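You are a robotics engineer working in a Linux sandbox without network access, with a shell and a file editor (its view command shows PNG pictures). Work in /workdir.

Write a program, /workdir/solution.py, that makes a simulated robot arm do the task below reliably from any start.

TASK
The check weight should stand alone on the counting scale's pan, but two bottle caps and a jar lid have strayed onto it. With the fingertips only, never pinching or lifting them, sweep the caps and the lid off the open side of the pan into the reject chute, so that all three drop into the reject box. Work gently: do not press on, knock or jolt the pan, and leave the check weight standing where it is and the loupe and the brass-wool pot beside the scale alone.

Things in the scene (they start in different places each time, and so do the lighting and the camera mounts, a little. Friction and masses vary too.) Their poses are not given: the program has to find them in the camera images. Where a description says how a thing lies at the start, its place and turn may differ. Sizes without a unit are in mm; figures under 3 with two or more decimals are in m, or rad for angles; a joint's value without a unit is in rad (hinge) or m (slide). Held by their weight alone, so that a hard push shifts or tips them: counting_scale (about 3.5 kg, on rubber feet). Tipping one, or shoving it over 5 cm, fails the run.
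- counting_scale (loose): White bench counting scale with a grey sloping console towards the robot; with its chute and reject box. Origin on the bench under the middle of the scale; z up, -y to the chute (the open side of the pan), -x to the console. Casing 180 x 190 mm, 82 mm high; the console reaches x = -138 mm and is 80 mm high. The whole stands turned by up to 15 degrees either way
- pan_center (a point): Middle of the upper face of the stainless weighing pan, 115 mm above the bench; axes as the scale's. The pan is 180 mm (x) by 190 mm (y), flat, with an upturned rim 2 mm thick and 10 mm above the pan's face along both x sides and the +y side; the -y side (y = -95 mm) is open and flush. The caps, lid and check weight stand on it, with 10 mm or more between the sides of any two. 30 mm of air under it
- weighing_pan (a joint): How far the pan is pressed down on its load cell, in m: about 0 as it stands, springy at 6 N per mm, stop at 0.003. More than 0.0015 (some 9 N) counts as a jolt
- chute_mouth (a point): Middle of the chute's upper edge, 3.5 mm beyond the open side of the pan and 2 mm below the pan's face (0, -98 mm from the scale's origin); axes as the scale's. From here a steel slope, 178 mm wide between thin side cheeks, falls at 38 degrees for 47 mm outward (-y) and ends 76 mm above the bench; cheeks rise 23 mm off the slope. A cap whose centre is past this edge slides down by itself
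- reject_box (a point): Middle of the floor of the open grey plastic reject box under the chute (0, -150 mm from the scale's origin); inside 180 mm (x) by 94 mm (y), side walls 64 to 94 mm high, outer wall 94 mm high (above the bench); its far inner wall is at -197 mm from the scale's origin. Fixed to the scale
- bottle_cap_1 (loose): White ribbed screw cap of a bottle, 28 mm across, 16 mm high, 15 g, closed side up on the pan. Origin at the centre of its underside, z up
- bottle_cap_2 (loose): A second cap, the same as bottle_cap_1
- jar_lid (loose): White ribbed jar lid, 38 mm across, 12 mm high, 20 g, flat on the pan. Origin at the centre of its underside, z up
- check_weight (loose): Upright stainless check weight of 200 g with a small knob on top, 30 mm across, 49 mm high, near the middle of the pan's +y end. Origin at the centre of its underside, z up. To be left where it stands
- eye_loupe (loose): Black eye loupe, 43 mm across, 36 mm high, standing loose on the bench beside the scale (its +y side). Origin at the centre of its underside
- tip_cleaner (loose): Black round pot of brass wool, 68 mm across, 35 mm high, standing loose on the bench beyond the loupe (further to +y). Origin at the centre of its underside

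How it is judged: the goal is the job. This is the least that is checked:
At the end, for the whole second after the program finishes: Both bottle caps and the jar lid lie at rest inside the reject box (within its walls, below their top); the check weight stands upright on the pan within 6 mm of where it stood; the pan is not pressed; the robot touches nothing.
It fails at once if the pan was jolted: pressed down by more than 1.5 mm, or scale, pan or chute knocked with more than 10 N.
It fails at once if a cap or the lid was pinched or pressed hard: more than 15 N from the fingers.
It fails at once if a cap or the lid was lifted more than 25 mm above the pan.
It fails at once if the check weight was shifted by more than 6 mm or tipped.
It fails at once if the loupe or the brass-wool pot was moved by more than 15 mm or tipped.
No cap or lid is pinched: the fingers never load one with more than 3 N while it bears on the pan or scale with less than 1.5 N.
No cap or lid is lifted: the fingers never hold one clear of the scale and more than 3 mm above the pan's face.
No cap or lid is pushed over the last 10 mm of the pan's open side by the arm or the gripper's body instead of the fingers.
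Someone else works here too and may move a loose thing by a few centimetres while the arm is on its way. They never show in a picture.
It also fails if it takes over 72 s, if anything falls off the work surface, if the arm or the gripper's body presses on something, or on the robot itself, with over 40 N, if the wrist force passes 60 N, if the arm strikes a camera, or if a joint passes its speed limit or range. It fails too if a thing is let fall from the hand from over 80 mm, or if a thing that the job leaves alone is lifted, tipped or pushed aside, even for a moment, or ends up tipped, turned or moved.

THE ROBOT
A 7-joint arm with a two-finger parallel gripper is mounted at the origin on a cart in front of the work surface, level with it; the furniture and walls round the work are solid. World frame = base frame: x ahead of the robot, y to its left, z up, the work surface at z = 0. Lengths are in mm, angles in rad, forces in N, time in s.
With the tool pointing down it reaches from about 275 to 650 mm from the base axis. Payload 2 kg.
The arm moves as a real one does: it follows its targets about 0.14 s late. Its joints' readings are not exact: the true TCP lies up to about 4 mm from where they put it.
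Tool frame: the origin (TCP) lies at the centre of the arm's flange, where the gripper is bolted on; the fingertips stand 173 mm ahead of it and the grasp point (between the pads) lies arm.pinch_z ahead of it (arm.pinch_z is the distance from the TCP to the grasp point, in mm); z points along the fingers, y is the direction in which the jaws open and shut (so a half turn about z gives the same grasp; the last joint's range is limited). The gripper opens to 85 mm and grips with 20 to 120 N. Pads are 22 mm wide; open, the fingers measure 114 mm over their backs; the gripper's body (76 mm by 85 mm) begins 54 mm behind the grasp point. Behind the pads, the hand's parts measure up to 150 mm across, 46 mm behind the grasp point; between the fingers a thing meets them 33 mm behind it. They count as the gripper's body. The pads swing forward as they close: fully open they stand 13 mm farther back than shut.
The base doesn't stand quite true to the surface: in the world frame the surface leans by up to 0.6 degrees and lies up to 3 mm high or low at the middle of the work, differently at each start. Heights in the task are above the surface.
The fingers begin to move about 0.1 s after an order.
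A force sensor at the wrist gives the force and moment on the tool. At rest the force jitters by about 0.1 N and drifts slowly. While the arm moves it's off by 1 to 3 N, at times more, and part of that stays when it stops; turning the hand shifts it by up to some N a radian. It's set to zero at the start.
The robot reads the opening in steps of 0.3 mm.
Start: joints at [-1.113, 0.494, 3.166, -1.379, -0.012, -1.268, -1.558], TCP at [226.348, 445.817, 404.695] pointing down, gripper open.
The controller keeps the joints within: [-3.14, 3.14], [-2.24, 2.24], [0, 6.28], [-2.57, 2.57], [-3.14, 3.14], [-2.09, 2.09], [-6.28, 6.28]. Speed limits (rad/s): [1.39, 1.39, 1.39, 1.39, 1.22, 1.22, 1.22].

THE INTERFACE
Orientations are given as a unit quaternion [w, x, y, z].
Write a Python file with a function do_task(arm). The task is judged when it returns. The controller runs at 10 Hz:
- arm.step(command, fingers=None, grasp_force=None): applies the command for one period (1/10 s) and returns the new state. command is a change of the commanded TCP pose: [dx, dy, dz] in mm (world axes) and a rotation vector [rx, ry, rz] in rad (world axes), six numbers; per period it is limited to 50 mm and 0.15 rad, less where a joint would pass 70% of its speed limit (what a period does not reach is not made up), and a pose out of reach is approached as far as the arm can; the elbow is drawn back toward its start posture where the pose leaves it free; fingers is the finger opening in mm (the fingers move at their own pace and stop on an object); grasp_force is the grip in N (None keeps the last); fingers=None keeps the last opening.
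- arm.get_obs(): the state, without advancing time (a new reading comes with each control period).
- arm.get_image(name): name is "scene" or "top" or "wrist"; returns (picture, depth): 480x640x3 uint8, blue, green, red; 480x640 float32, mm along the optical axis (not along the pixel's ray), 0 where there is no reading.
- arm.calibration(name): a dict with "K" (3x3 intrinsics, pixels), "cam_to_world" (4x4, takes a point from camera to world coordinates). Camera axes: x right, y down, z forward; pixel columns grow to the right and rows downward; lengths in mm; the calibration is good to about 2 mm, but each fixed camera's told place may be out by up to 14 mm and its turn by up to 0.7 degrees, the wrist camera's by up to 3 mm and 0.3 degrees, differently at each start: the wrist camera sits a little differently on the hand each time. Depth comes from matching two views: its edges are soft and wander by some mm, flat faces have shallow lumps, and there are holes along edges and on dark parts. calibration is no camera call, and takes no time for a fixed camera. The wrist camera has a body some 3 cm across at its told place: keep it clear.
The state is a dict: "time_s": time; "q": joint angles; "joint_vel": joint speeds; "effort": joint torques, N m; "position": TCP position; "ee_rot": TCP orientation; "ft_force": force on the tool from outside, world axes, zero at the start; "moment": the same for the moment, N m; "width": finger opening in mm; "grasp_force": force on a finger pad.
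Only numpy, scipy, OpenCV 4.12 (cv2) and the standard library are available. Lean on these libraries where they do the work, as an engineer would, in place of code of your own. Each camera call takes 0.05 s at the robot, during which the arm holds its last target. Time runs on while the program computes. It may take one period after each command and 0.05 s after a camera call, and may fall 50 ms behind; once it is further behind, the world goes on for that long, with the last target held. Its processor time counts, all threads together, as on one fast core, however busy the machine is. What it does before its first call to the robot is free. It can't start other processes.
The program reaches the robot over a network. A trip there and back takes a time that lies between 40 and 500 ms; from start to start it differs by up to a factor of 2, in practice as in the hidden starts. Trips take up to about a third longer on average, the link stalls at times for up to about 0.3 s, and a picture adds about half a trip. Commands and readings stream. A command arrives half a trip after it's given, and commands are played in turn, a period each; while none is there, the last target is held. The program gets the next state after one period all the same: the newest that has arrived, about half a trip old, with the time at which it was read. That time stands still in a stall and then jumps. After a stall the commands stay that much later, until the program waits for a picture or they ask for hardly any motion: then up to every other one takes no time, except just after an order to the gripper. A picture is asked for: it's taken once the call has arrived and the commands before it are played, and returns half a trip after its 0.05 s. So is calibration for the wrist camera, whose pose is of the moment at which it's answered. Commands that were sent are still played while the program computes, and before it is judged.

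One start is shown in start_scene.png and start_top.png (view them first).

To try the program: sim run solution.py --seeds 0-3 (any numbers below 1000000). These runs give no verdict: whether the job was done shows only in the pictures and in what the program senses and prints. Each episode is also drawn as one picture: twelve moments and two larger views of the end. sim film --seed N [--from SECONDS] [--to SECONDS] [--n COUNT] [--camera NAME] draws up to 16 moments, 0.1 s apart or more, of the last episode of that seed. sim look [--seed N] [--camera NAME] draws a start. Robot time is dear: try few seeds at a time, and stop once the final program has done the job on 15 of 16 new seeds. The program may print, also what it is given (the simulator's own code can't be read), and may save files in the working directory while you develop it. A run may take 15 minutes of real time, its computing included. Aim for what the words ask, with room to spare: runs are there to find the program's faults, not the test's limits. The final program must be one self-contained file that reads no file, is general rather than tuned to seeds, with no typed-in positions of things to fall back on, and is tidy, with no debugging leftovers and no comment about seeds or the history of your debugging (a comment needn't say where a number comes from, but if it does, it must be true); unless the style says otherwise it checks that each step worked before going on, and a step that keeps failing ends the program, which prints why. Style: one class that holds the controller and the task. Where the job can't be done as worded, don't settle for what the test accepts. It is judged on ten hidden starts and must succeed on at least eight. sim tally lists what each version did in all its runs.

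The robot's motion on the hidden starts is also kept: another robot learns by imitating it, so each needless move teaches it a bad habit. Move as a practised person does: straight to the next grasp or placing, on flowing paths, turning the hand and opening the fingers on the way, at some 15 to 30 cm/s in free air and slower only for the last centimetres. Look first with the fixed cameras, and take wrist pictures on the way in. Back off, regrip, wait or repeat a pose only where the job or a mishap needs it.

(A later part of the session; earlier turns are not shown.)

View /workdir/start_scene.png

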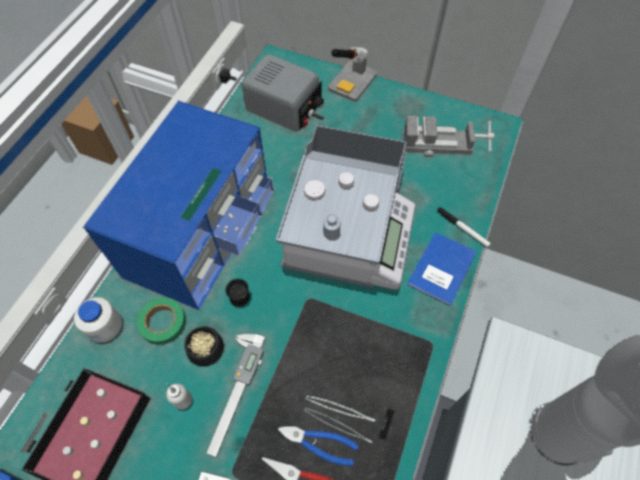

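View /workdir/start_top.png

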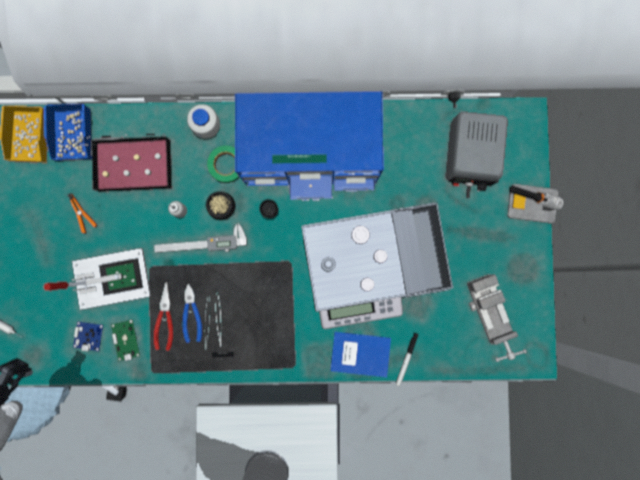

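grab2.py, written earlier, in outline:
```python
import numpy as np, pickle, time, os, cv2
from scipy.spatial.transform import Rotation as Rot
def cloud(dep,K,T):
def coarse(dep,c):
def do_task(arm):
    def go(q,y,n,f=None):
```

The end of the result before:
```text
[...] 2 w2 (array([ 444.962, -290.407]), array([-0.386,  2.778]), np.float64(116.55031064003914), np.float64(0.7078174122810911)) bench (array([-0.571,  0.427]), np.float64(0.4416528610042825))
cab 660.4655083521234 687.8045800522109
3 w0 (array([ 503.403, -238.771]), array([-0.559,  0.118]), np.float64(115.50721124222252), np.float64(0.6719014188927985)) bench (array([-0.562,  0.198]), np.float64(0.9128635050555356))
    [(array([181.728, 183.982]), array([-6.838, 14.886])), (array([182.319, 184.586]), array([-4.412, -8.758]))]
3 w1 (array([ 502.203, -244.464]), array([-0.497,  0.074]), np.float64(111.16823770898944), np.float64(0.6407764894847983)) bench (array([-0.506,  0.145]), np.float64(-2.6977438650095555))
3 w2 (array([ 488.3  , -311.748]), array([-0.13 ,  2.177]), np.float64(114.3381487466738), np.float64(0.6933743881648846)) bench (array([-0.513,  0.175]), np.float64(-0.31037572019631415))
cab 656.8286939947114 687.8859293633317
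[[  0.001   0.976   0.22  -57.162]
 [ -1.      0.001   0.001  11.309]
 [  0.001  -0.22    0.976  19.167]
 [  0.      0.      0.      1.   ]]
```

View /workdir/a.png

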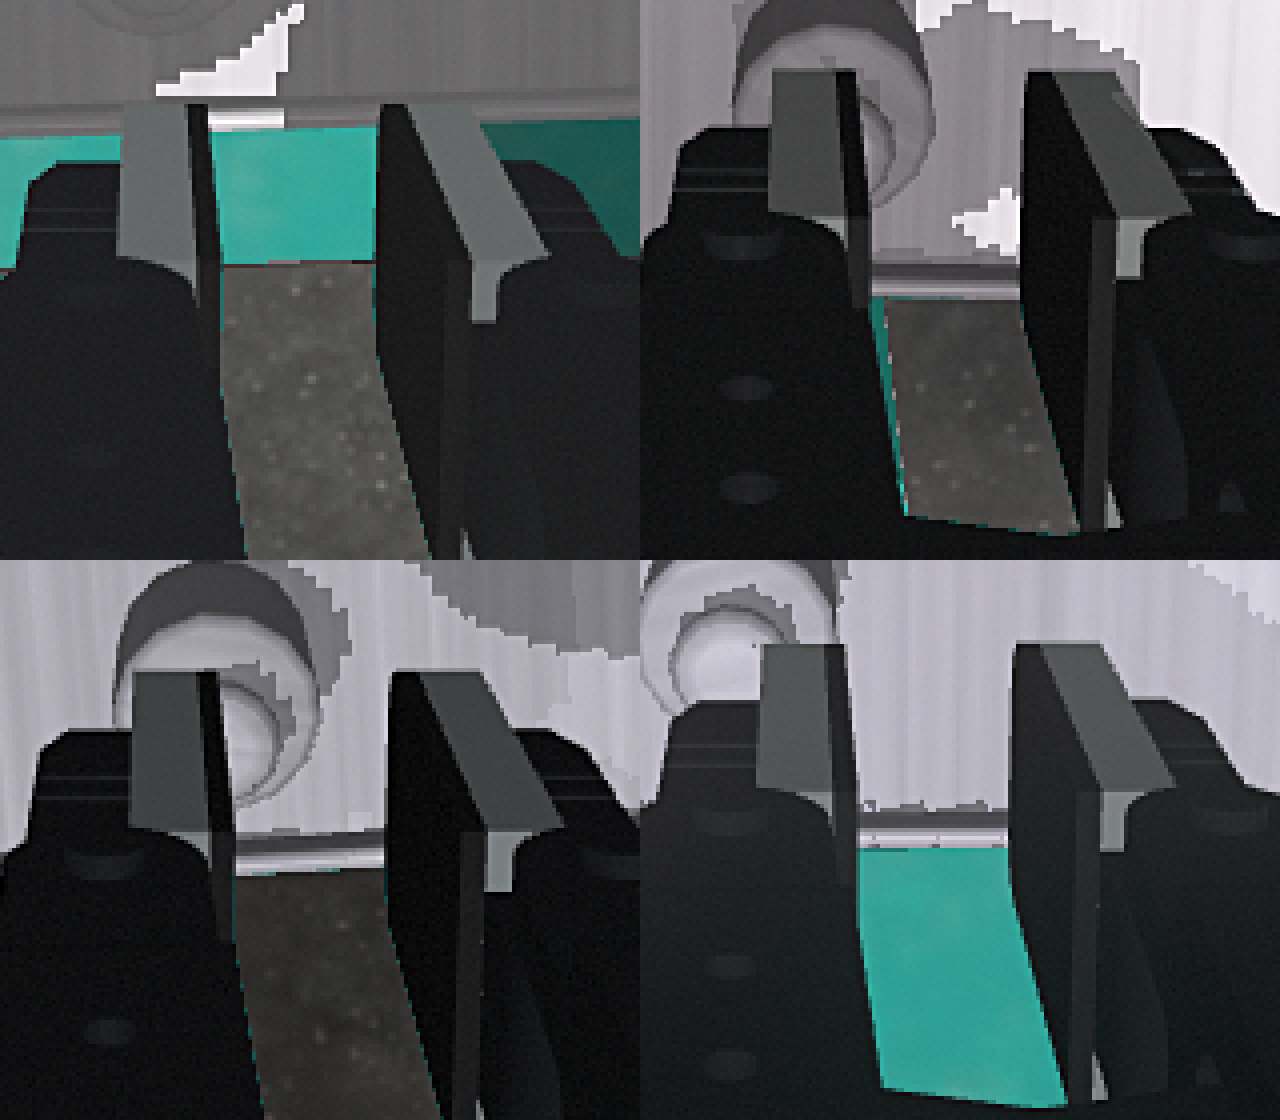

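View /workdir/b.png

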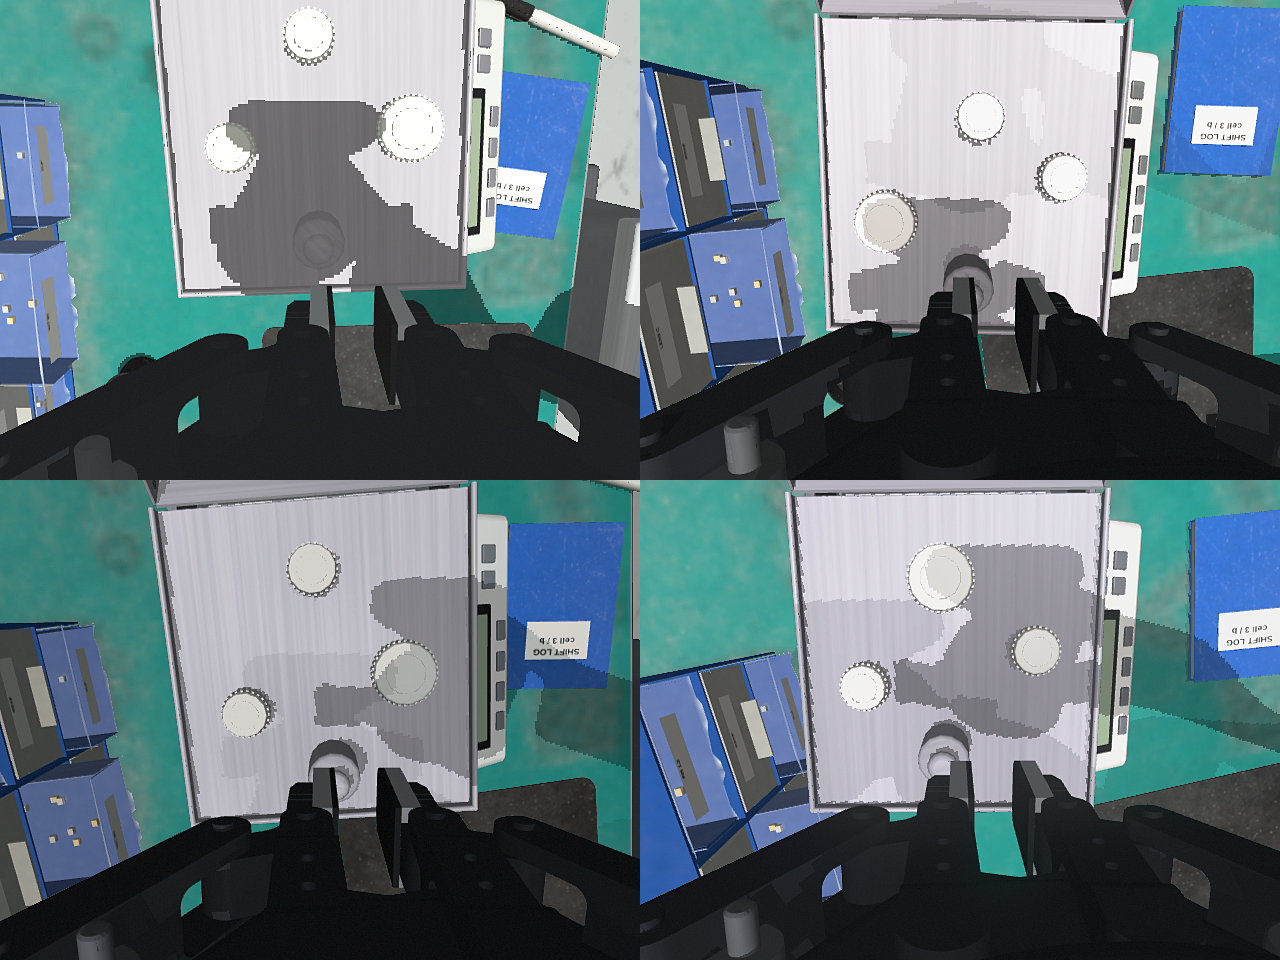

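```bash
cd /workdir; cat > an2.py <<'E'
import pickle,numpy as np,cv2,sys
from grab2 import cloud
from scipy.spatial.transform import Rotation as Rot
np.set_printoptions(precision=1,suppress=True,linewidth=200)
def TT(o):
    T=np.eye(4);T[:3,:3]=Rot.from_quat(np.roll(o['ee_rot'],-1)).as_matrix();T[:3,3]=o['position'];return T
rows=[];r2=[]
for i in range(4):
  d=pickle.load(open(f'data/h{i}.pkl','rb'));r=[]
  for n in ['w0','w2']:
    (im,dep),c,o,o2=d[n]
    M=np.linalg.inv(TT(o2))@c['cam_to_world']
    F=cloud(dep,c['K'],M)
    z=cv2.applyColorMap(np.clip((F[...,2]-110)*3,0,255).astype('u1'),cv2.COLORMAP_TURBO);z[dep==0]=0
    e=cv2.Canny(im,20,40);z[e>0]=255
    r.append(cv2.resize(z[265:365,260:460],None,fx=3,fy=3,interpolation=0))
  rows.append(np.hstack(r))
  f=F[(dep>0)&(F[...,2]<200)]
  a=np.zeros((400,640,3),'u1')
  col=cv2.applyColorMap(np.clip((f[:,0]+30)*6,0,255).astype('u1'),cv2.COLORMAP_TURBO)[:,0]
  a[np.clip((f[:,2]-90)*4,0,399).astype(int),np.clip(f[:,1]*4+320,0,639).astype(int)]=col
  for zz in (173,130):a[int((zz-90)*4),::4]=255
  a[::4,320::40]=128;a[::4,320::-40]=128
  r2.append(a)
cv2.imwrite('a.png',np.vstack(rows))
cv2.imwrite('b.png',np.vstack([np.hstack(r2[:2]),np.hstack(r2[2:])]))
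E
python3 an2.py
```

View /workdir/a.png

View /workdir/b.png

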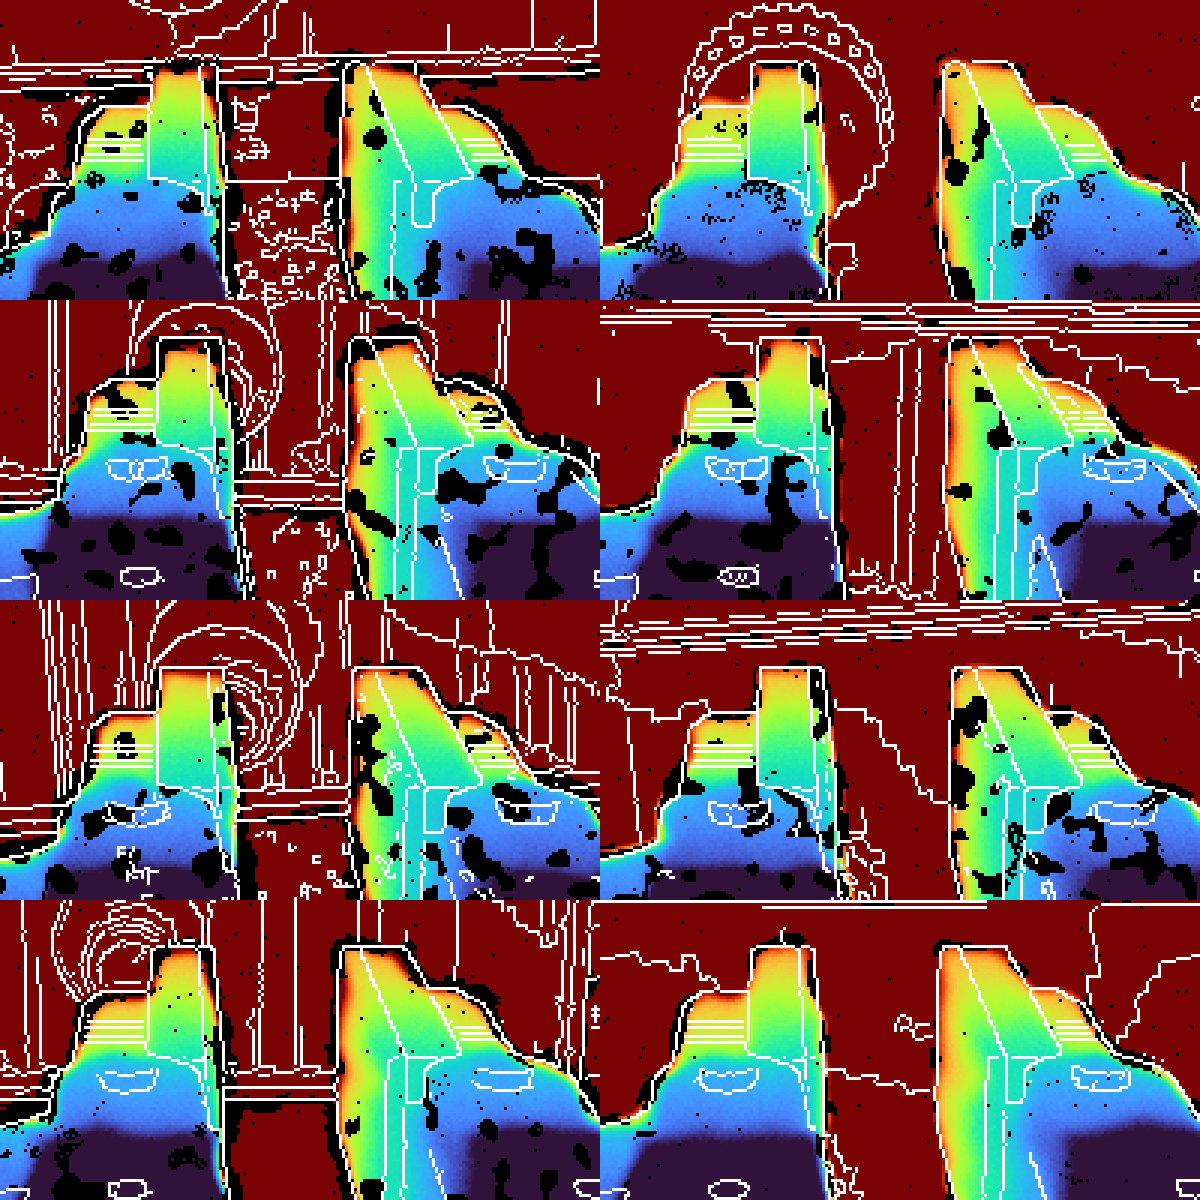

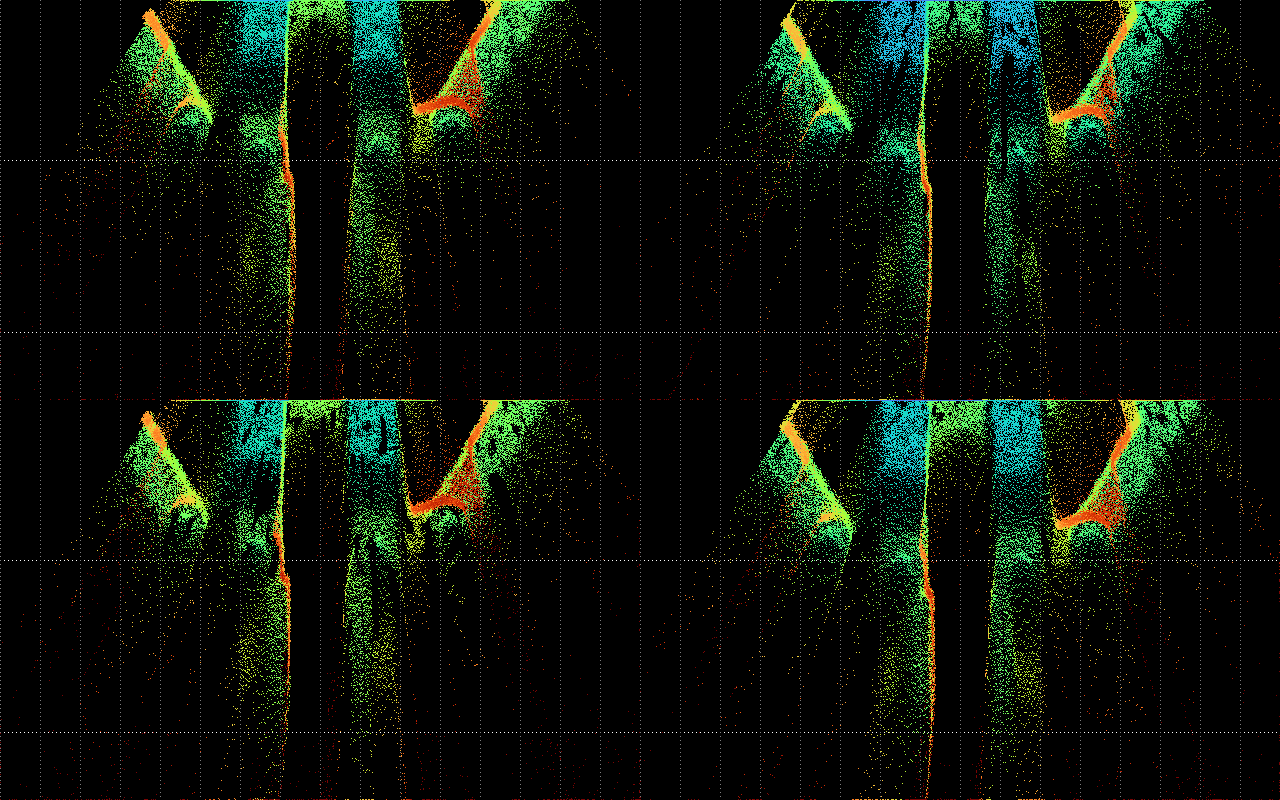

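```bash
cd /workdir; cat > an3.py <<'E'
import pickle,numpy as np,glob
from grab2 import cloud
np.set_printoptions(precision=1,suppress=True,linewidth=200)
for f in sorted(glob.glob('data/[gh]*.pkl')):
  d=pickle.load(open(f,'rb'))
  for n in ['scene','scene2','w0']:
    if n not in d: continue
    dep=d[n][0][1];c=d[n][1]
    P=cloud(dep,c['K'],c['cam_to_world'])[dep>0]
    P=P[(abs(P[:,1]+140)<130)&(P[:,0]>575)&(P[:,0]<800)]
    print(f,n,[(z,int(np.percentile(P[(P[:,2]>z)&(P[:,2]<z+30),0],3))) for z in range(60,300,30) if ((P[:,2]>z)&(P[:,2]<z+30)).sum()>50])
for i in range(3):
  d=pickle.load(open(f'data/g{i}.pkl','rb'));(im,dep),c=d['wrist'];o=d['obs']
  from scipy.spatial.transform import Rotation as Rot
  T=np.eye(4);T[:3,:3]=Rot.from_quat(np.roll(o['ee_rot'],-1)).as_matrix();T[:3,3]=o['position']
  F=cloud(dep,c['K'],np.linalg.inv(T)@c['cam_to_world'])[dep>0]
  F=F[(F[:,2]>130)&(F[:,2]<152)&(abs(F[:,0])<6)]
  print([(m.sum(),np.percentile(F[m,1],[25,50,75])) for m in (abs(F[:,1]-42.6)<6,abs(F[:,1]+42.6)<6)])
E
python3 an3.py
```

```text
data/g0.pkl scene [(60, 605), (90, 607), (120, 643), (150, 644), (180, 651)]
data/g1.pkl scene [(60, 596), (90, 575), (120, 656), (150, 659), (180, 666)]
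data/g2.pkl scene [(60, 605), (90, 643), (120, 641), (150, 643), (180, 653)]
data/h0.pkl scene2 [(60, 619), (90, 650), (120, 650), (150, 652), (180, 659)]
data/h0.pkl w0 [(60, 608), (90, 601)]
data/h1.pkl scene2 [(60, 620), (90, 576), (120, 654), (150, 653), (180, 663)]
data/h1.pkl w0 [(60, 608), (90, 603), (120, 640), (150, 645), (180, 636)]
data/h2.pkl scene2 [(60, 624), (90, 628), (120, 660), (150, 661), (180, 667)]
data/h2.pkl w0 [(60, 611), (90, 604), (120, 641), (150, 643)]
data/h3.pkl scene2 [(60, 585), (90, 583), (120, 576), (150, 646), (180, 650)]
data/h3.pkl w0 [(60, 624), (90, 576), (120, 593), (150, 649), (180, 649)]
[(np.int64(571), array([41.7, 41.8, 42.1])), (np.int64(1432), array([-43.8, -43.5, -43.3]))]
[(np.int64(708), array([44.8, 45.1, 45.4])), (np.int64(1441), array([-40.6, -40.4, -40.1]))]
[(np.int64(602), array([42.5, 42.7, 42.8])), (np.int64(1363), array([-43.1, -42.9, -42.6]))]
```

```bash
cd /workdir; cat > solution.py <<'E'
"""Sweep two bottle caps and a jar lid off a counting scale's pan into its reject box.

The top camera finds the scale and the wrist camera maps the pan. Each disc (cap or lid) is
then pushed off the open side in the notch between the slightly parted fingertips, which
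stay a few millimetres above the pan. Lengths are in mm, angles in rad. The "pan frame" has
its origin in the middle of the pan's face, z up and -y towards the chute.
"""
import itertools
from collections import namedtuple

import cv2
import numpy as np
from scipy.optimize import least_squares
from scipy.spatial.transform import Rotation

# The scale and the things on it.
PAN_HEIGHT = 115.0
PAN_X, PAN_Y = 90.0, 95.0            # half sizes
RIM_X, RIM_Y = 88.0, 93.0            # inner faces of the rim
CHUTE_TOP, CHUTE_END, CHUTE_DROP = -98.5, -145.0, 2.0
CHUTE_SLOPE = np.tan(np.radians(38))
BOX_FAR = -197.0
CAP_RADIUS, LID_RADIUS, WEIGHT_RADIUS = 14.0, 19.0, 15.0
CAP_HEIGHT, LID_HEIGHT = 16.0, 12.0
DISC_COUNT = 3

# The hand.
TIP = 173.0                          # TCP to fingertips
OPEN = 85.0
PAD_HALF_WIDTH, FINGER_HALF_WIDTH, FINGER_THICKNESS = 11.0, 13.5, 14.5

# Fingertip heights above the pan.
SURVEY_HEIGHT, HOVER_HEIGHT, CLEAR_HEIGHT, SWEEP_HEIGHT = 130.0, 60.0, 32.0, 6.0

# Motion.
PERIOD = 0.1
TRAVEL_SPEED, NEAR_SPEED, SWEEP_SPEED, TOUCH_SPEED = 280.0, 200.0, 110.0, 60.0
TURN_RATE = 0.72
FORCE_LIMIT = 6.0
DEADLINE = 60.0
MAX_MISHAPS = 5

# Finger gap, sideways offset from the disc, run-up, and what the choice costs in the plan.
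STANCES = ((16, 0, 10, 0), (16, 0, 6, 25), (10, 0, 6, 50),
           (10, 5, 6, 90), (10, -5, 6, 90), (2, 5, 6, 160), (2, -5, 6, 160))
BEND_RADIUS = 35.0
PATH_STEP = 5.0

MAP_HALF = 110                       # half size of the 1 mm height map of the pan

Disc = namedtuple("Disc", "centre radius")
Sweep = namedtuple("Sweep", "cost disc gap path")    # path rows: x, y, heading (0 = -y)


class TaskFailed(Exception):
    """A step of the task cannot be completed."""


class PanSweeper:
    """Controller and task."""

    def __init__(self, arm):
        self.arm = arm
        self.state = arm.get_obs()
        self.pose = self.measured_pose()     # commanded x, y, z, yaw of the TCP
        self.gap = OPEN
        self.intrinsics = None               # wrist camera
        self.mount = None                    # wrist camera to tool
        self.pan = None                      # pan frame to world
        self.weight = None                   # pan frame
        self.discs = []                      # those on the pan, pan frame
        self.seen_in_box = 0
        self.mishaps = 0

    # ---------------------------------------------------------------- task

    def run(self):
        self.find_scale()
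        self.survey()
        if len(self.discs) != DISC_COUNT:
            self.recover(f"{len(self.discs)} of {DISC_COUNT} discs seen on the pan")
        while self.discs:
            if self.state["time_s"] > DEADLINE:
                raise TaskFailed("out of time")
            sweep = self.plan()
            if not self.hovers_over(sweep):
                self.hover(sweep)
                if not self.refresh(sweep.disc):
                    self.recover("something has moved")
            elif not self.push(sweep):
                self.recover("the fingers met resistance")
            elif not self.dropped(sweep.disc):
                self.recover("the disc was not seen in the box")
        print(f"The pan is clear; {self.seen_in_box} of {DISC_COUNT} discs seen in the box.")

    def recover(self, reason):
        """Map the pan afresh, unless too much has gone wrong already."""
        self.mishaps += 1
        if self.mishaps > MAX_MISHAPS:
            raise TaskFailed(f"{reason}, after {MAX_MISHAPS} recoveries")
        print(f"Looking again: {reason}.")
        self.survey()

    def find_scale(self):
        """Locate the pan roughly with the top camera."""
        _, depth = self.arm.get_image("top")
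        top = self.arm.calibration("top")
        wrist = self.arm.calibration("wrist")
        self.intrinsics = np.asarray(wrist["K"])
        self.mount = np.linalg.inv(self.tool_frame()) @ wrist["cam_to_world"]

        points = self.apply(top["cam_to_world"], self.back_project(depth, top["K"])[depth > 0])
        points = points[(np.linalg.norm(points[:, :2], axis=1) < 800) & (points[:, 0] > 200)]
        bench = np.median(points[np.abs(points[:, 2]) < 30, 2])
        self.pan = self.planar_frame(0, 0, 0)
        self.pan[:3, 3] = 450, 0, bench + PAN_HEIGHT
        if not self.match_outline(points, cell=5, half=550, turn=18):
            raise TaskFailed("the top camera does not show the scale")

    def survey(self):
        """From above the pan, locate the pan, the weight and all discs."""
        for _ in range(3):
            self.rise()
            self.move([self.waypoint(0, 0, SURVEY_HEIGHT, 0, TRAVEL_SPEED)], OPEN, blend=0.6)
            points = self.look(calibrate=True)
            if not (self.match_outline(points[::4], cell=2, half=200, turn=16)
                    and self.fit_face(points) and self.fit_edges(points)):
                raise TaskFailed("the wrist camera does not show the pan")
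            heights = self.height_map(points)
            self.weight = self.find_weight(heights)
            self.discs = self.find_discs(heights)
            centred = np.linalg.norm(self.hand_on_pan()[:2]) < 20
            if self.weight is not None and (centred or len(self.discs) == DISC_COUNT):
                return
        raise TaskFailed("the check weight is not to be seen on the pan")

    def hover(self, sweep):
        """Travel to above the start of a sweep, setting hand and fingers on the way."""
        x, y, heading = sweep.path[0]
        here = self.hand_on_pan()
        route = [self.waypoint(x, y, HOVER_HEIGHT, heading, TRAVEL_SPEED)]
        if here[2] < HOVER_HEIGHT - 10:
            x, y, heading = (here[[0, 1, 3]] + sweep.path[0]) / 2
            route.insert(0, self.waypoint(x, y, HOVER_HEIGHT, heading, TRAVEL_SPEED))
        self.move(route, sweep.gap)

    def hovers_over(self, sweep):
        x, y, height, heading = self.hand_on_pan()
        return (np.hypot(x - sweep.path[0, 0], y - sweep.path[0, 1]) < 12
                and abs(heading - sweep.path[0, 2]) < 0.2
                and abs(height - HOVER_HEIGHT) < 10 and sweep.gap == self.gap)

    def refresh(self, target):
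        """Refine the map from close up. False if the scene is no longer as mapped."""
        points = self.look()
        before = self.pan.copy()
        if not (self.fit_face(points) and self.fit_edges(points)):
            return False
        if np.linalg.norm(self.pan[:2, 3] - before[:2, 3]) > 5:
            return False
        heights = self.height_map(points)
        found = self.find_discs(heights)
        for i, disc in enumerate(self.discs):
            same = [d for d in found if np.linalg.norm(d.centre - disc.centre) < 6]
            if same:
                self.discs[i] = same[0]
            elif disc is target:
                return False
        unexplained = (heights > 8) & self.pan_interior(margin=6)
        for centre, radius in self.discs + [(self.weight, WEIGHT_RADIUS + 6)]:
            unexplained &= self.distance_map(centre) > radius + 4
        return cv2.erode(unexplained.astype(np.uint8), np.ones((3, 3))).sum() < 15

    def push(self, sweep):
        """Come down behind the disc, push it over the edge and lift off in one motion."""
        for _ in range(10):
            if abs(self.state["width"] - sweep.gap) < 2:
                break
            self.state = self.arm.step(np.zeros(6))
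        else:
            raise TaskFailed("the fingers do not reach their opening")
        x, y, heading = sweep.path[0]
        route = [self.waypoint(x, y, CAP_HEIGHT + 6, heading, NEAR_SPEED),
                 self.waypoint(x, y, SWEEP_HEIGHT, heading, TOUCH_SPEED)]
        for i, (x, y, heading) in enumerate(sweep.path[1:]):
            gentle = i < 3 or y < -PAN_Y + 20
            route.append(self.waypoint(x, y, SWEEP_HEIGHT, heading,
                                       TOUCH_SPEED if gentle else SWEEP_SPEED))
        route.append(self.waypoint(x, y - 10, CLEAR_HEIGHT, heading, NEAR_SPEED))
        return self.move(route, guarded=True)

    def dropped(self, disc):
        """Check that one more disc lies in the box."""
        count = self.count_in_box(self.look())
        arrived = count > self.seen_in_box
        self.seen_in_box = count
        self.discs = [d for d in self.discs if d is not disc]
        return arrived

    # ------------------------------------------------------------ planning

    def plan(self):
        """The cheapest sweep of any disc that keeps clear of everything else."""
        best = min((self.best_sweep(disc) for disc in self.discs), key=lambda s: s.cost)
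        if not np.isfinite(best.cost):
            raise TaskFailed("there is no room for the fingers behind any disc")
        return best

    def best_sweep(self, disc):
        """Search paths that run straight at some heading and then bend towards the chute."""
        others = [d for d in self.discs if d is not disc]
        hand = self.hand_on_pan()
        angles = np.radians([0, 5, 10, 15, 20, 30, 45, 60, 75, 90, 105])
        first, straight = np.array(list(itertools.product(
            np.r_[angles, -angles[1:]], (0, 20, 45, 300)))).T[:, :, None]
        along = np.arange(0, 260, PATH_STEP)
        bend = np.maximum(along - straight, 0) / BEND_RADIUS
        heading = np.sign(first) * np.maximum(np.abs(first) - bend, 0)
        ahead = np.stack([np.sin(heading), -np.cos(heading)], -1)
        side = np.stack([np.cos(heading), np.sin(heading)], -1)
        centres = disc.centre + PATH_STEP * (np.cumsum(ahead, 1) - ahead)

        # A sweep ends when the front of the fingers has reached the chute.
        over = centres[..., 1] + (disc.radius - 2) * np.cos(heading) < CHUTE_TOP
        over[:, 0] = False
        last = over.argmax(1)
        used = np.arange(len(along)) <= last[:, None]
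        exit_heading = np.take_along_axis(heading, last[:, None], 1)[:, 0]
        base_cost = (PATH_STEP * last + 60 * np.abs(first[:, 0])
                     + 40 * np.abs(first[:, 0] - exit_heading))
        base_cost[~over.any(1) | (np.abs(exit_heading) > 0.4)] = np.inf

        def penalty(clearance, wanted, least):
            clearance = np.where(used, clearance, np.inf).min(1)
            return np.where(clearance < least, np.inf, 4 * np.maximum(wanted - clearance, 0) ** 2)

        clearances = [(np.linalg.norm(centres - self.weight, axis=-1) - WEIGHT_RADIUS, 10, 3),
                      (RIM_X - np.abs(centres[..., 0]), 6, 0), (RIM_Y - centres[..., 1], 6, 0)]
        clearances += [(np.linalg.norm(centres - d.centre, axis=-1) - d.radius, 6, -4)
                       for d in others]
        for distance, wanted, least in clearances:
            now = distance[0, 0] - disc.radius
            base_cost += penalty(distance - disc.radius, min(wanted, now), min(least, now - 0.5))

        best = Sweep(np.inf, disc, None, None)
        for gap, offset, run_up, stance_cost in STANCES:
            if base_cost.min() + stance_cost >= best.cost:
                break
            reach = PAD_HALF_WIDTH + np.sqrt(disc.radius ** 2 - max(gap / 2 - abs(offset), 0) ** 2)
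            fingers = centres - reach * ahead + offset * side
            fingers[:, 0] -= run_up * ahead[:, 0]
            half_span = gap / 2 + FINGER_THICKNESS

            def clearance_from(centre, radius, half_width):
                to = centre - fingers
                return np.hypot(np.maximum(np.abs((to * ahead).sum(-1)) - half_width, 0),
                                np.maximum(np.abs((to * side).sum(-1)) - half_span, 0)) - radius

            extent = PAD_HALF_WIDTH * np.abs(ahead) + half_span * np.abs(side)
            cost = (base_cost + stance_cost
                    + 0.5 * np.linalg.norm(fingers[:, 0] - hand[:2], axis=-1)
                    + 40 * np.abs(first[:, 0] - hand[3]) + 10 * (gap != self.gap)
                    + penalty(clearance_from(self.weight, WEIGHT_RADIUS, FINGER_HALF_WIDTH), 12, 3)
                    + penalty(RIM_X - np.abs(fingers[..., 0]) - extent[..., 0], 7, 2)
                    + penalty(RIM_Y - fingers[..., 1] - extent[..., 1], 7, 2))
            for other in others:
                cost += penalty(clearance_from(other.centre, other.radius, PAD_HALF_WIDTH), 8, 2.5)
            i = cost.argmin()
            if cost[i] < best.cost:
                best = Sweep(cost[i], disc, gap, np.c_[fingers[i], heading[i]][used[i]])
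        return best

    # ---------------------------------------------------------- perception

    def look(self, calibrate=False):
        """World points from the wrist camera, without those on the hand."""
        self.state = self.arm.step(np.zeros(6))
        _, depth = self.arm.get_image("wrist")
        self.state = self.arm.get_obs()
        self.pose = self.measured_pose()
        in_tool = self.apply(self.mount, self.back_project(depth, self.intrinsics))
        hand = (depth > 0) & (in_tool[..., 2] < TIP + 4)
        shift = self.centre_on_fingers(in_tool[hand]) if calibrate else 0
        scene = (depth > 0) & (cv2.dilate(hand.astype(np.uint8), np.ones((11, 11))) == 0)
        return self.apply(self.tool_frame(), in_tool[scene] + (0, shift, 0))

    def centre_on_fingers(self, hand):
        """Correct the camera's sideways place by the open pads' faces; return the correction."""
        pads = hand[(np.abs(hand[:, 0]) < 6) & (np.abs(hand[:, 2] - 141) < 11), 1]
        faces = [pads[np.abs(pads - y) < 6] for y in (-OPEN / 2, OPEN / 2)]
        if min(map(len, faces)) < 50:
            return 0.0
        shift = -np.mean([np.median(face) for face in faces])
        self.mount[1, 3] += shift
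        return shift

    def match_outline(self, points, cell, half, turn):
        """Move the pan frame to the best match of a pan-sized plateau, within +-turn degrees."""
        local = self.to_pan(points)
        heights = self.rasterise(local, cell, half)
        evidence = (((heights > -12) & (heights < 55)).astype(np.float32)
                    - ((heights < -22) | (heights > 70)))
        n = 140 // cell
        x, y = np.meshgrid(*[np.arange(-n, n + 1) * float(cell)] * 2)
        best = (-np.inf, None)
        for angle in np.radians(np.arange(-turn, turn + 1, 2)):
            u = np.abs(x * np.cos(angle) + y * np.sin(angle))
            v = y * np.cos(angle) - x * np.sin(angle)
            plateau = (u < PAN_X) & (v < PAN_Y) & (v > CHUTE_TOP - 18)
            around = (u < PAN_X + 20) & (v < PAN_Y + 20) & (v > CHUTE_TOP - 38)
            template = (2 * plateau - 1 * around).astype(np.float32) / plateau.sum()
            _, score, _, at = cv2.minMaxLoc(cv2.matchTemplate(evidence, template, cv2.TM_CCORR))
            if score > best[0]:
                best = score, self.planar_frame(*((np.array(at) + n) * cell - half), angle)
        self.pan = self.pan @ best[1]
        return best[0] > 0.6

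    def fit_face(self, points):
        """Set the pan frame's height and lean from the pan's face."""
        local = self.to_pan(points[::5])
        local = local[(np.abs(local[:, :2]) < 78).all(1) & (np.abs(local[:, 2]) < 30)]
        if len(local) < 2000:
            return False
        design = np.c_[local[:, :2], np.ones(len(local))]
        plane = np.array([0, 0, np.percentile(local[:, 2], 35)])
        for tolerance in (4, 2.5, 1.5):
            on = np.abs(local[:, 2] - design @ plane) < tolerance
            plane = np.linalg.lstsq(design[on], local[on, 2], rcond=None)[0]
        if on.mean() < 0.4 or np.hypot(*plane[:2]) > 0.04:
            return False
        change = np.eye(4)
        change[:3, :3] = Rotation.from_rotvec([plane[1], -plane[0], 0]).as_matrix()
        change[2, 3] = plane[2]
        self.pan = self.pan @ change
        return True

    def fit_edges(self, points):
        """Set the pan frame's place and turn from what is seen of the rim and the chute."""
        local = self.to_pan(points[::2])
        x, y, z = local.T
        ridge = (z > 4) & (z < 11)
        sides = local[ridge & (np.abs(np.abs(x) - RIM_X) < 8) & (np.abs(y) < 80)]
        back = local[ridge & (np.abs(y - RIM_Y) < 8) & (np.abs(x) < 75)]
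        chute = local[(z < -6) & (z > -30) & (np.abs(x) < 70)
                      & (np.abs(self.chute_height(y) - z) < 7)]
        if len(sides) < 60:
            return False
        sides, back, chute = (p[::len(p) // 300 + 1] for p in (sides, back, chute))

        def misfit(change):
            inverse = np.linalg.inv(self.planar_frame(*change))
            s, b, c = (self.apply(inverse, p) for p in (sides, back, chute))
            return np.r_[np.abs(s[:, 0]) - RIM_X, b[:, 1] - RIM_Y,
                         self.chute_height(c[:, 1]) - c[:, 2], change * (1, 3, 100)]

        fit = least_squares(misfit, np.zeros(3), loss="soft_l1", x_scale=(1, 1, 0.01), xtol=1e-3)
        self.pan = self.pan @ self.planar_frame(*fit.x)
        return np.median(np.abs(fit.fun)) < 2

    def height_map(self, points):
        """Heights over the pan, NaN where it is not seen."""
        return self.rasterise(self.to_pan(points), 1, MAP_HALF)

    def find_weight(self, heights):
        tall = (heights > 26) & (heights < 60) & self.pan_interior(margin=0)
        centre, fill = self.find_circle(tall, heights < 8, WEIGHT_RADIUS)
        return centre if fill > 0.5 else None

    def find_discs(self, heights):
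        raised = (heights > 7) & (heights < 22) & self.pan_interior(margin=2)
        if self.weight is not None:
            raised &= self.distance_map(self.weight) > WEIGHT_RADIUS + 2
        discs = []
        while len(discs) < DISC_COUNT:
            centre, fill = self.find_circle(raised, heights < 4, CAP_RADIUS)
            if fill < 0.6:
                break
            near = self.distance_map(centre)
            top = np.median(heights[raised & (near < CAP_RADIUS - 3)])
            radius = CAP_RADIUS if top > (CAP_HEIGHT + LID_HEIGHT) / 2 else LID_RADIUS
            centre, _ = self.find_circle(raised & (near < 2 * radius - CAP_RADIUS + 3),
                                         heights < 4, radius)
            discs.append(Disc(centre, radius))
            raised &= self.distance_map(centre) > radius + 2
        return discs

    @staticmethod
    def find_circle(inside, outside, radius):
        """Centre of the circle that best covers `inside` and avoids `outside`, and its fill."""
        n = int(radius) + 1
        kernel = np.clip(radius + 0.5 - np.hypot(*np.mgrid[-n:n + 1, -n:n + 1]), 0, 1)
        score = cv2.filter2D(inside.astype(np.float32) - outside, -1, kernel / kernel.sum())
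        rows, columns = np.nonzero(score >= score.max() - 0.01)
        middle = np.argmin(np.hypot(rows - np.median(rows), columns - np.median(columns)))
        peak = np.hypot(rows - rows[middle], columns - columns[middle]) < 8
        return np.array([columns[peak].mean(), rows[peak].mean()]) - MAP_HALF, score.max()

    def count_in_box(self, points):
        return self.seen_in_box + 1

    @staticmethod
    def chute_height(y):
        return (y - CHUTE_TOP) * CHUTE_SLOPE - CHUTE_DROP

    @staticmethod
    def pan_interior(margin):
        y, x = np.ogrid[-MAP_HALF:MAP_HALF + 1, -MAP_HALF:MAP_HALF + 1]
        return (np.abs(x) < RIM_X - margin) & (y < RIM_Y - margin)

    @staticmethod
    def distance_map(centre):
        y, x = np.ogrid[-MAP_HALF:MAP_HALF + 1, -MAP_HALF:MAP_HALF + 1]
        return np.hypot(x - centre[0], y - centre[1])

    @staticmethod
    def rasterise(points, cell, half):
        """Greatest z per cell of a square grid about the origin (rows y, columns x)."""
        size = 2 * half // cell + 1
        index = np.rint((points[:, :2] + half) / cell).astype(int)
        keep = ((index >= 0) & (index < size)).all(1)
        grid = np.full(size * size, -np.inf)
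        np.maximum.at(grid, index[keep, 1] * size + index[keep, 0], points[keep, 2])
        return np.where(np.isinf(grid), np.nan, grid).reshape(size, size)

    @staticmethod
    def back_project(depth, k):
        v, u = np.ogrid[:depth.shape[0], :depth.shape[1]]
        return np.dstack([(u - k[0][2]) / k[0][0] * depth, (v - k[1][2]) / k[1][1] * depth, depth])

    # -------------------------------------------------------------- frames

    @staticmethod
    def apply(frame, points):
        frame = np.asarray(frame)
        return (points.reshape(-1, 3) @ frame[:3, :3].T + frame[:3, 3]).reshape(points.shape)

    @staticmethod
    def planar_frame(x, y, angle):
        c, s = np.cos(angle), np.sin(angle)
        return np.array([[c, -s, 0, x], [s, c, 0, y], [0, 0, 1, 0], [0, 0, 0, 1]])

    def to_pan(self, points):
        return self.apply(np.linalg.inv(self.pan), points)

    def tool_frame(self):
        frame = np.eye(4)
        frame[:3, :3] = Rotation.from_quat(np.roll(self.state["ee_rot"], -1)).as_matrix()
        frame[:3, 3] = self.state["position"]
        return frame

    def measured_pose(self):
        tool = self.tool_frame()
        yaw = np.arctan2(-tool[0, 0], tool[1, 0]) + np.pi / 2
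        return np.r_[tool[:3, 3], yaw]

    def sweep_yaw(self):
        """The hand's yaw at heading 0: the camera leads the fingers towards the chute."""
        return np.arctan2(self.pan[1, 0], self.pan[0, 0]) + np.pi / 2

    def hand_on_pan(self):
        """The fingertips' x, y, height and heading in the pan frame."""
        return np.r_[self.to_pan(self.pose[:3] - (0, 0, TIP)), self.pose[3] - self.sweep_yaw()]

    def waypoint(self, x, y, height, heading, speed):
        """TCP pose and speed of approach for a fingertip pose in the pan frame."""
        position = self.apply(self.pan, np.array([x, y, height])) + (0, 0, TIP)
        return np.r_[position, self.sweep_yaw() + heading], speed

    # -------------------------------------------------------------- motion

    def rise(self):
        """Lift the fingers straight up if they are down among the things on the pan."""
        x, y, height, heading = self.hand_on_pan()
        if height < CLEAR_HEIGHT - 5:
            self.move([self.waypoint(x, y, HOVER_HEIGHT, heading, NEAR_SPEED)])

    def move(self, route, gap=None, blend=0.4, guarded=False):
        """Follow waypoints in one flowing motion. If guarded, stop (False) on a contact force."""
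        gap = None if gap == self.gap else gap
        self.gap = self.gap if gap is None else gap
        resting_force = np.array(self.state["ft_force"])
        for target in self.trajectory(route, blend):
            change = target - self.pose
            self.state = self.arm.step(np.r_[change[:3], 0, 0, change[3]], fingers=gap)
            self.pose, gap = target, None
            if guarded and np.linalg.norm(self.state["ft_force"] - resting_force) > FORCE_LIMIT:
                return False
        return True

    def trajectory(self, route, blend):
        """One pose per period, within the joints' speeds, with corners rounded over `blend` s."""
        knots, times = [self.pose], [0.0]
        for pose, speed in route:
            pieces = int(np.linalg.norm(pose[:3] - knots[-1][:3]) // 40) + 1
            for knot in np.linspace(knots[-1], pose, pieces + 1)[1:]:
                change = knot - knots[-1]
                swing = np.arctan2(knot[1], knot[0]) - np.arctan2(knots[-1][1], knots[-1][0])
                turn = max(abs(swing), abs(change[3] - swing))
                times.append(times[-1] + max(np.linalg.norm(change[:3]) / speed, turn / TURN_RATE))
                knots.append(knot)
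        window = np.hanning(21)
        ticks = PERIOD * np.arange(1, np.ceil((times[-1] + blend) / PERIOD) + 1)
        when = ticks[:, None] - np.linspace(0, blend, len(window))
        return np.stack([np.interp(when, times, axis) @ window / window.sum()
                         for axis in np.transpose(knots)], 1)


def do_task(arm):
    try:
        PanSweeper(arm).run()
    except TaskFailed as failure:
        print(f"Stopped: {failure}.")
E
cat > mkdev.py <<'E'
import sys
src=open('solution.py').read()
src+='''
import pickle,time,os
np.set_printoptions(precision=1,suppress=True,linewidth=200)
TOUCH=%s
class Spy:
    def __init__(s,arm): s.a=arm;s.log=[];s.pics=[]
    def __getattr__(s,n): return getattr(s.a,n)
    def step(s,c,**k):
        o=s.a.step(c,**k);s.log.append((np.array(c),o));return o
    def get_image(s,n):
        r=s.a.get_image(n);s.pics.append(dict(n=n,im=r[0],dep=r[1],o=s.a.get_obs(),k=len(s.log)));return r
class Dev(PanSweeper):
    def show(s,n):
        print(f"{s.state['time_s']:.1f}",n,'pan',s.pan[:3,3],round(np.degrees(s.sweep_yaw())-90,1),'w',s.weight,[(d.centre.round(1).tolist(),int(d.radius)) for d in s.discs])
    def look(s,**k):
        c=s.pose.copy();r=super().look(**k);s.arm.pics[-1].update(pan=s.pan.copy(),mount=s.mount.copy(),K=s.intrinsics)
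        if abs(c-s.pose).max()>.7:print('   lost',c-s.pose)
        return r
    def find_scale(s): super().find_scale();s.show('top')
    def survey(s): super().survey();s.show('survey')
    def refresh(s,t): r=super().refresh(t);s.show(f'refresh {r}');return r
    def push(s,w):
        print('   push',w.disc.centre,'gap',w.gap,'cost',int(w.cost),'head',np.degrees(w.path[[0,-1],2]))
        if TOUCH and len(s.discs)==3:
            x,y,h=w.path[0];s.move([s.waypoint(x,y,4.5,h,100)])
            for i in range(6):s.state=s.arm.step(np.zeros(6))
            f=s.state['ft_force'][2];L=[]
            for i in range(70):
                s.state=s.arm.step([0,0,-.15,0,0,0]);s.pose[2]-=.15
                if s.state['ft_force'][2]-f>.8:break
            print('   TOUCH at',round(s.to_pan(s.measured_pose()[:3]-(0,0,TIP))[2],2),s.state['ft_force'][2]-f)
        k=len(s.arm.log);r=super().push(w)
        H=[s.to_pan(o['position']-(0,0,TIP)) for c,o in s.arm.log[k:]];F=np.array([o['ft_force'] for c,o in s.arm.log[k:]])
        print('   minh',round(min(h[2] for h in H),1),'dF',abs(F-F[0]).max(0))
        return r
    def dropped(s,d): r=super().dropped(d);print('   box',s.seen_in_box);return r
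def do_task(arm):
    spy=Spy(arm);d=Dev(spy)
    try: d.run()
    except TaskFailed as f: print('Stopped',f)
    name='/workdir/data/r%%d.pkl'%%(time.time()*1000%%1e8)
    print(name,'mount',d.mount[:3,3]);pickle.dump(dict(log=spy.log,pics=spy.pics,top=arm.calibration('top')),open(name,'wb'))
''' % (len(sys.argv)>1)
open('dev.py','w').write(src)
E
cat > off.py <<'E'
import pickle,glob,time,numpy as np
from solution import *
np.set_printoptions(precision=1,suppress=True,linewidth=200)
for f in sorted(glob.glob('data/h*.pkl')):
    d=pickle.load(open(f,'rb'))
    class A:
        cur='w0'
        def get_obs(s): return d[s.cur][3]
        def get_image(s,n): return d['top' if n=='top' else s.cur][0]
        def calibration(s,n): return d['top' if n=='top' else s.cur][1]
        def step(s,*a,**k): return s.get_obs()
    a=A();s=PanSweeper(a);t=time.process_time();s.find_scale();print('top',s.pan[:3,3],np.degrees(s.sweep_yaw())-90,time.process_time()-t)
    for a.cur in ('w0','w1'):
        t=time.process_time();p=s.look();t1=time.process_time()-t
        print(s.match_outline(p[::4],2,200,16),s.fit_face(p),s.fit_edges(p),s.pan[:3,3],np.degrees(s.sweep_yaw())-90)
        h=s.height_map(p);s.weight=s.find_weight(h);s.discs=s.find_discs(h);print('  ',s.weight,s.discs,t1,time.process_time()-t)
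    s.weight=np.array([0,65.]);t=time.process_time();w=s.plan();print(w.cost,w.gap,w.path[[0,-1]],time.process_time()-t)
E
OMP_NUM_THREADS=1 OPENBLAS_NUM_THREADS=1 python3 off.py
```

```text
Traceback (most recent call last):
  File "/workdir/off.py", line 12, in <module>
    a=A();s=PanSweeper(a);t=time.process_time();s.find_scale();print('top',s.pan[:3,3],np.degrees(s.sweep_yaw())-90,time.process_time()-t)
                                                ~~~~~~~~~~~~^^
  File "/workdir/solution.py", line 117, in find_scale
    if not self.match_outline(points, cell=5, half=550, turn=18):
           ~~~~~~~~~~~~~~~~~~^^^^^^^^^^^^^^^^^^^^^^^^^^^^^^^^^^^
  File "/workdir/solution.py", line 312, in match_outline
    _, score, _, at = cv2.minMaxLoc(cv2.matchTemplate(evidence, template, cv2.TM_CCORR))
                                    ~~~~~~~~~~~~~~~~~^^^^^^^^^^^^^^^^^^^^^^^^^^^^^^^^^^
cv2.error: OpenCV(4.12.0) /io/opencv/modules/imgproc/src/templmatch.cpp:1168: error: (-215:Assertion failed) (depth == CV_8U || depth == CV_32F) && type == _templ.type() && _img.dims() <= 2 in function 'matchTemplate'
```

```bash
cd /workdir; sed -i 's|template = (2 \* plateau - 1 \* around).astype(np.float32) / plateau.sum()|template = np.float32((2 * plateau - 1 * around) / plateau.sum())|' solution.py; OMP_NUM_THREADS=1 OPENBLAS_NUM_THREADS=1 python3 off.py
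```

```text
top [ 430.  -245.   116.3] 2.0 0.05662132399999997
True True True [ 424.5 -191.1  112.9] 2.7162679764620066
   [ 1.5 21.5] [Disc(centre=array([-54.7, -41.7]), radius=19.0), Disc(centre=array([ 52. , -32.5]), radius=14.0), Disc(centre=array([  3. , -94.5]), radius=14.0)] 0.022234909999999997 0.085075974
True True True [ 423.4 -179.1  108.8] 2.9198815131500595
   None [Disc(centre=array([-55.5, -51. ]), radius=19.0), Disc(centre=array([ 51.6, -43.3]), radius=14.0), Disc(centre=array([   3.2, -106.8]), radius=14.0)] 0.011664394999999994 0.07231754799999995
54.44011462977777 16 [[  3.2 -74.3   0. ]
 [  3.2 -89.3   0. ]] 0.007474132999999994
top [ 475.  -165.   112.4] -6.0 0.035360034000000096
True True True [ 472.7 -172.4  113.6] -5.2753776838093245
   None [Disc(centre=array([52., 22.]), radius=19.0), Disc(centre=array([-55.7,  -5.7]), radius=14.0), Disc(centre=array([ -6. , -40.5]), radius=14.0)] 0.010653613999999978 0.07006832699999999
True True True [ 473.8 -155.8  109.5] -5.788700856620906
   None [Disc(centre=array([50.7,  7.3]), radius=19.0), Disc(centre=array([-56. , -21.5]), radius=14.0), Disc(centre=array([ -6., -56.]), radius=14.0)] 0.010926054000000018 0.07144100800000008
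80.10716756120085 16 [[ -6.  -23.5   0. ]
 [ -6.  -88.5   0. ]] 0.007100452999999951
top [ 450.  -210.   114.7] -6.0 0.031506692
True True True [ 451.8 -203.8  117.4] -3.055382046697943
   None [Disc(centre=array([-48.5,   6. ]), radius=19.0), Disc(centre=array([48.4, 25.2]), radius=14.0), Disc(centre=array([  1.7, -57.3]), radius=14.0)] 0.010209703999999986 0.07095728800000001
True True True [ 451.5 -189.8  114. ] -2.775640868676163
   None [Disc(centre=array([-48.5,  -5. ]), radius=19.0), Disc(centre=array([48.5, 12.5]), radius=14.0), Disc(centre=array([  2. , -68.5]), radius=14.0)] 0.013545825000000011 0.07529513900000007
80.32540482414393 16 [[  2. -36.   0.]
 [  2. -91.   0.]] 0.007101562999999977
top [ 490. -220.  111.] -12.0 0.03602585300000005
True True True [ 503.6 -217.   115.5] -11.793074890707217
   [ 3. 44.] [Disc(centre=array([  4.5, -57. ]), radius=19.0), Disc(centre=array([-51.5, -15.5]), radius=14.0), Disc(centre=array([51.5,  6. ]), radius=14.0)] 0.011713583999999999 0.0725083379999999
True True True [ 500.8 -226.6  111.2] -11.242234561182073
   None [Disc(centre=array([  5. , -46.5]), radius=19.0), Disc(centre=array([-51.4,  -3.8]), radius=14.0), Disc(centre=array([52.2, 16.4]), radius=14.0)] 0.01396709499999993 0.07633023900000002
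100.39403810267395 16 [[  5.   -8.3   0. ]
 [  5.  -88.3   0. ]] 0.007728702999999948
```

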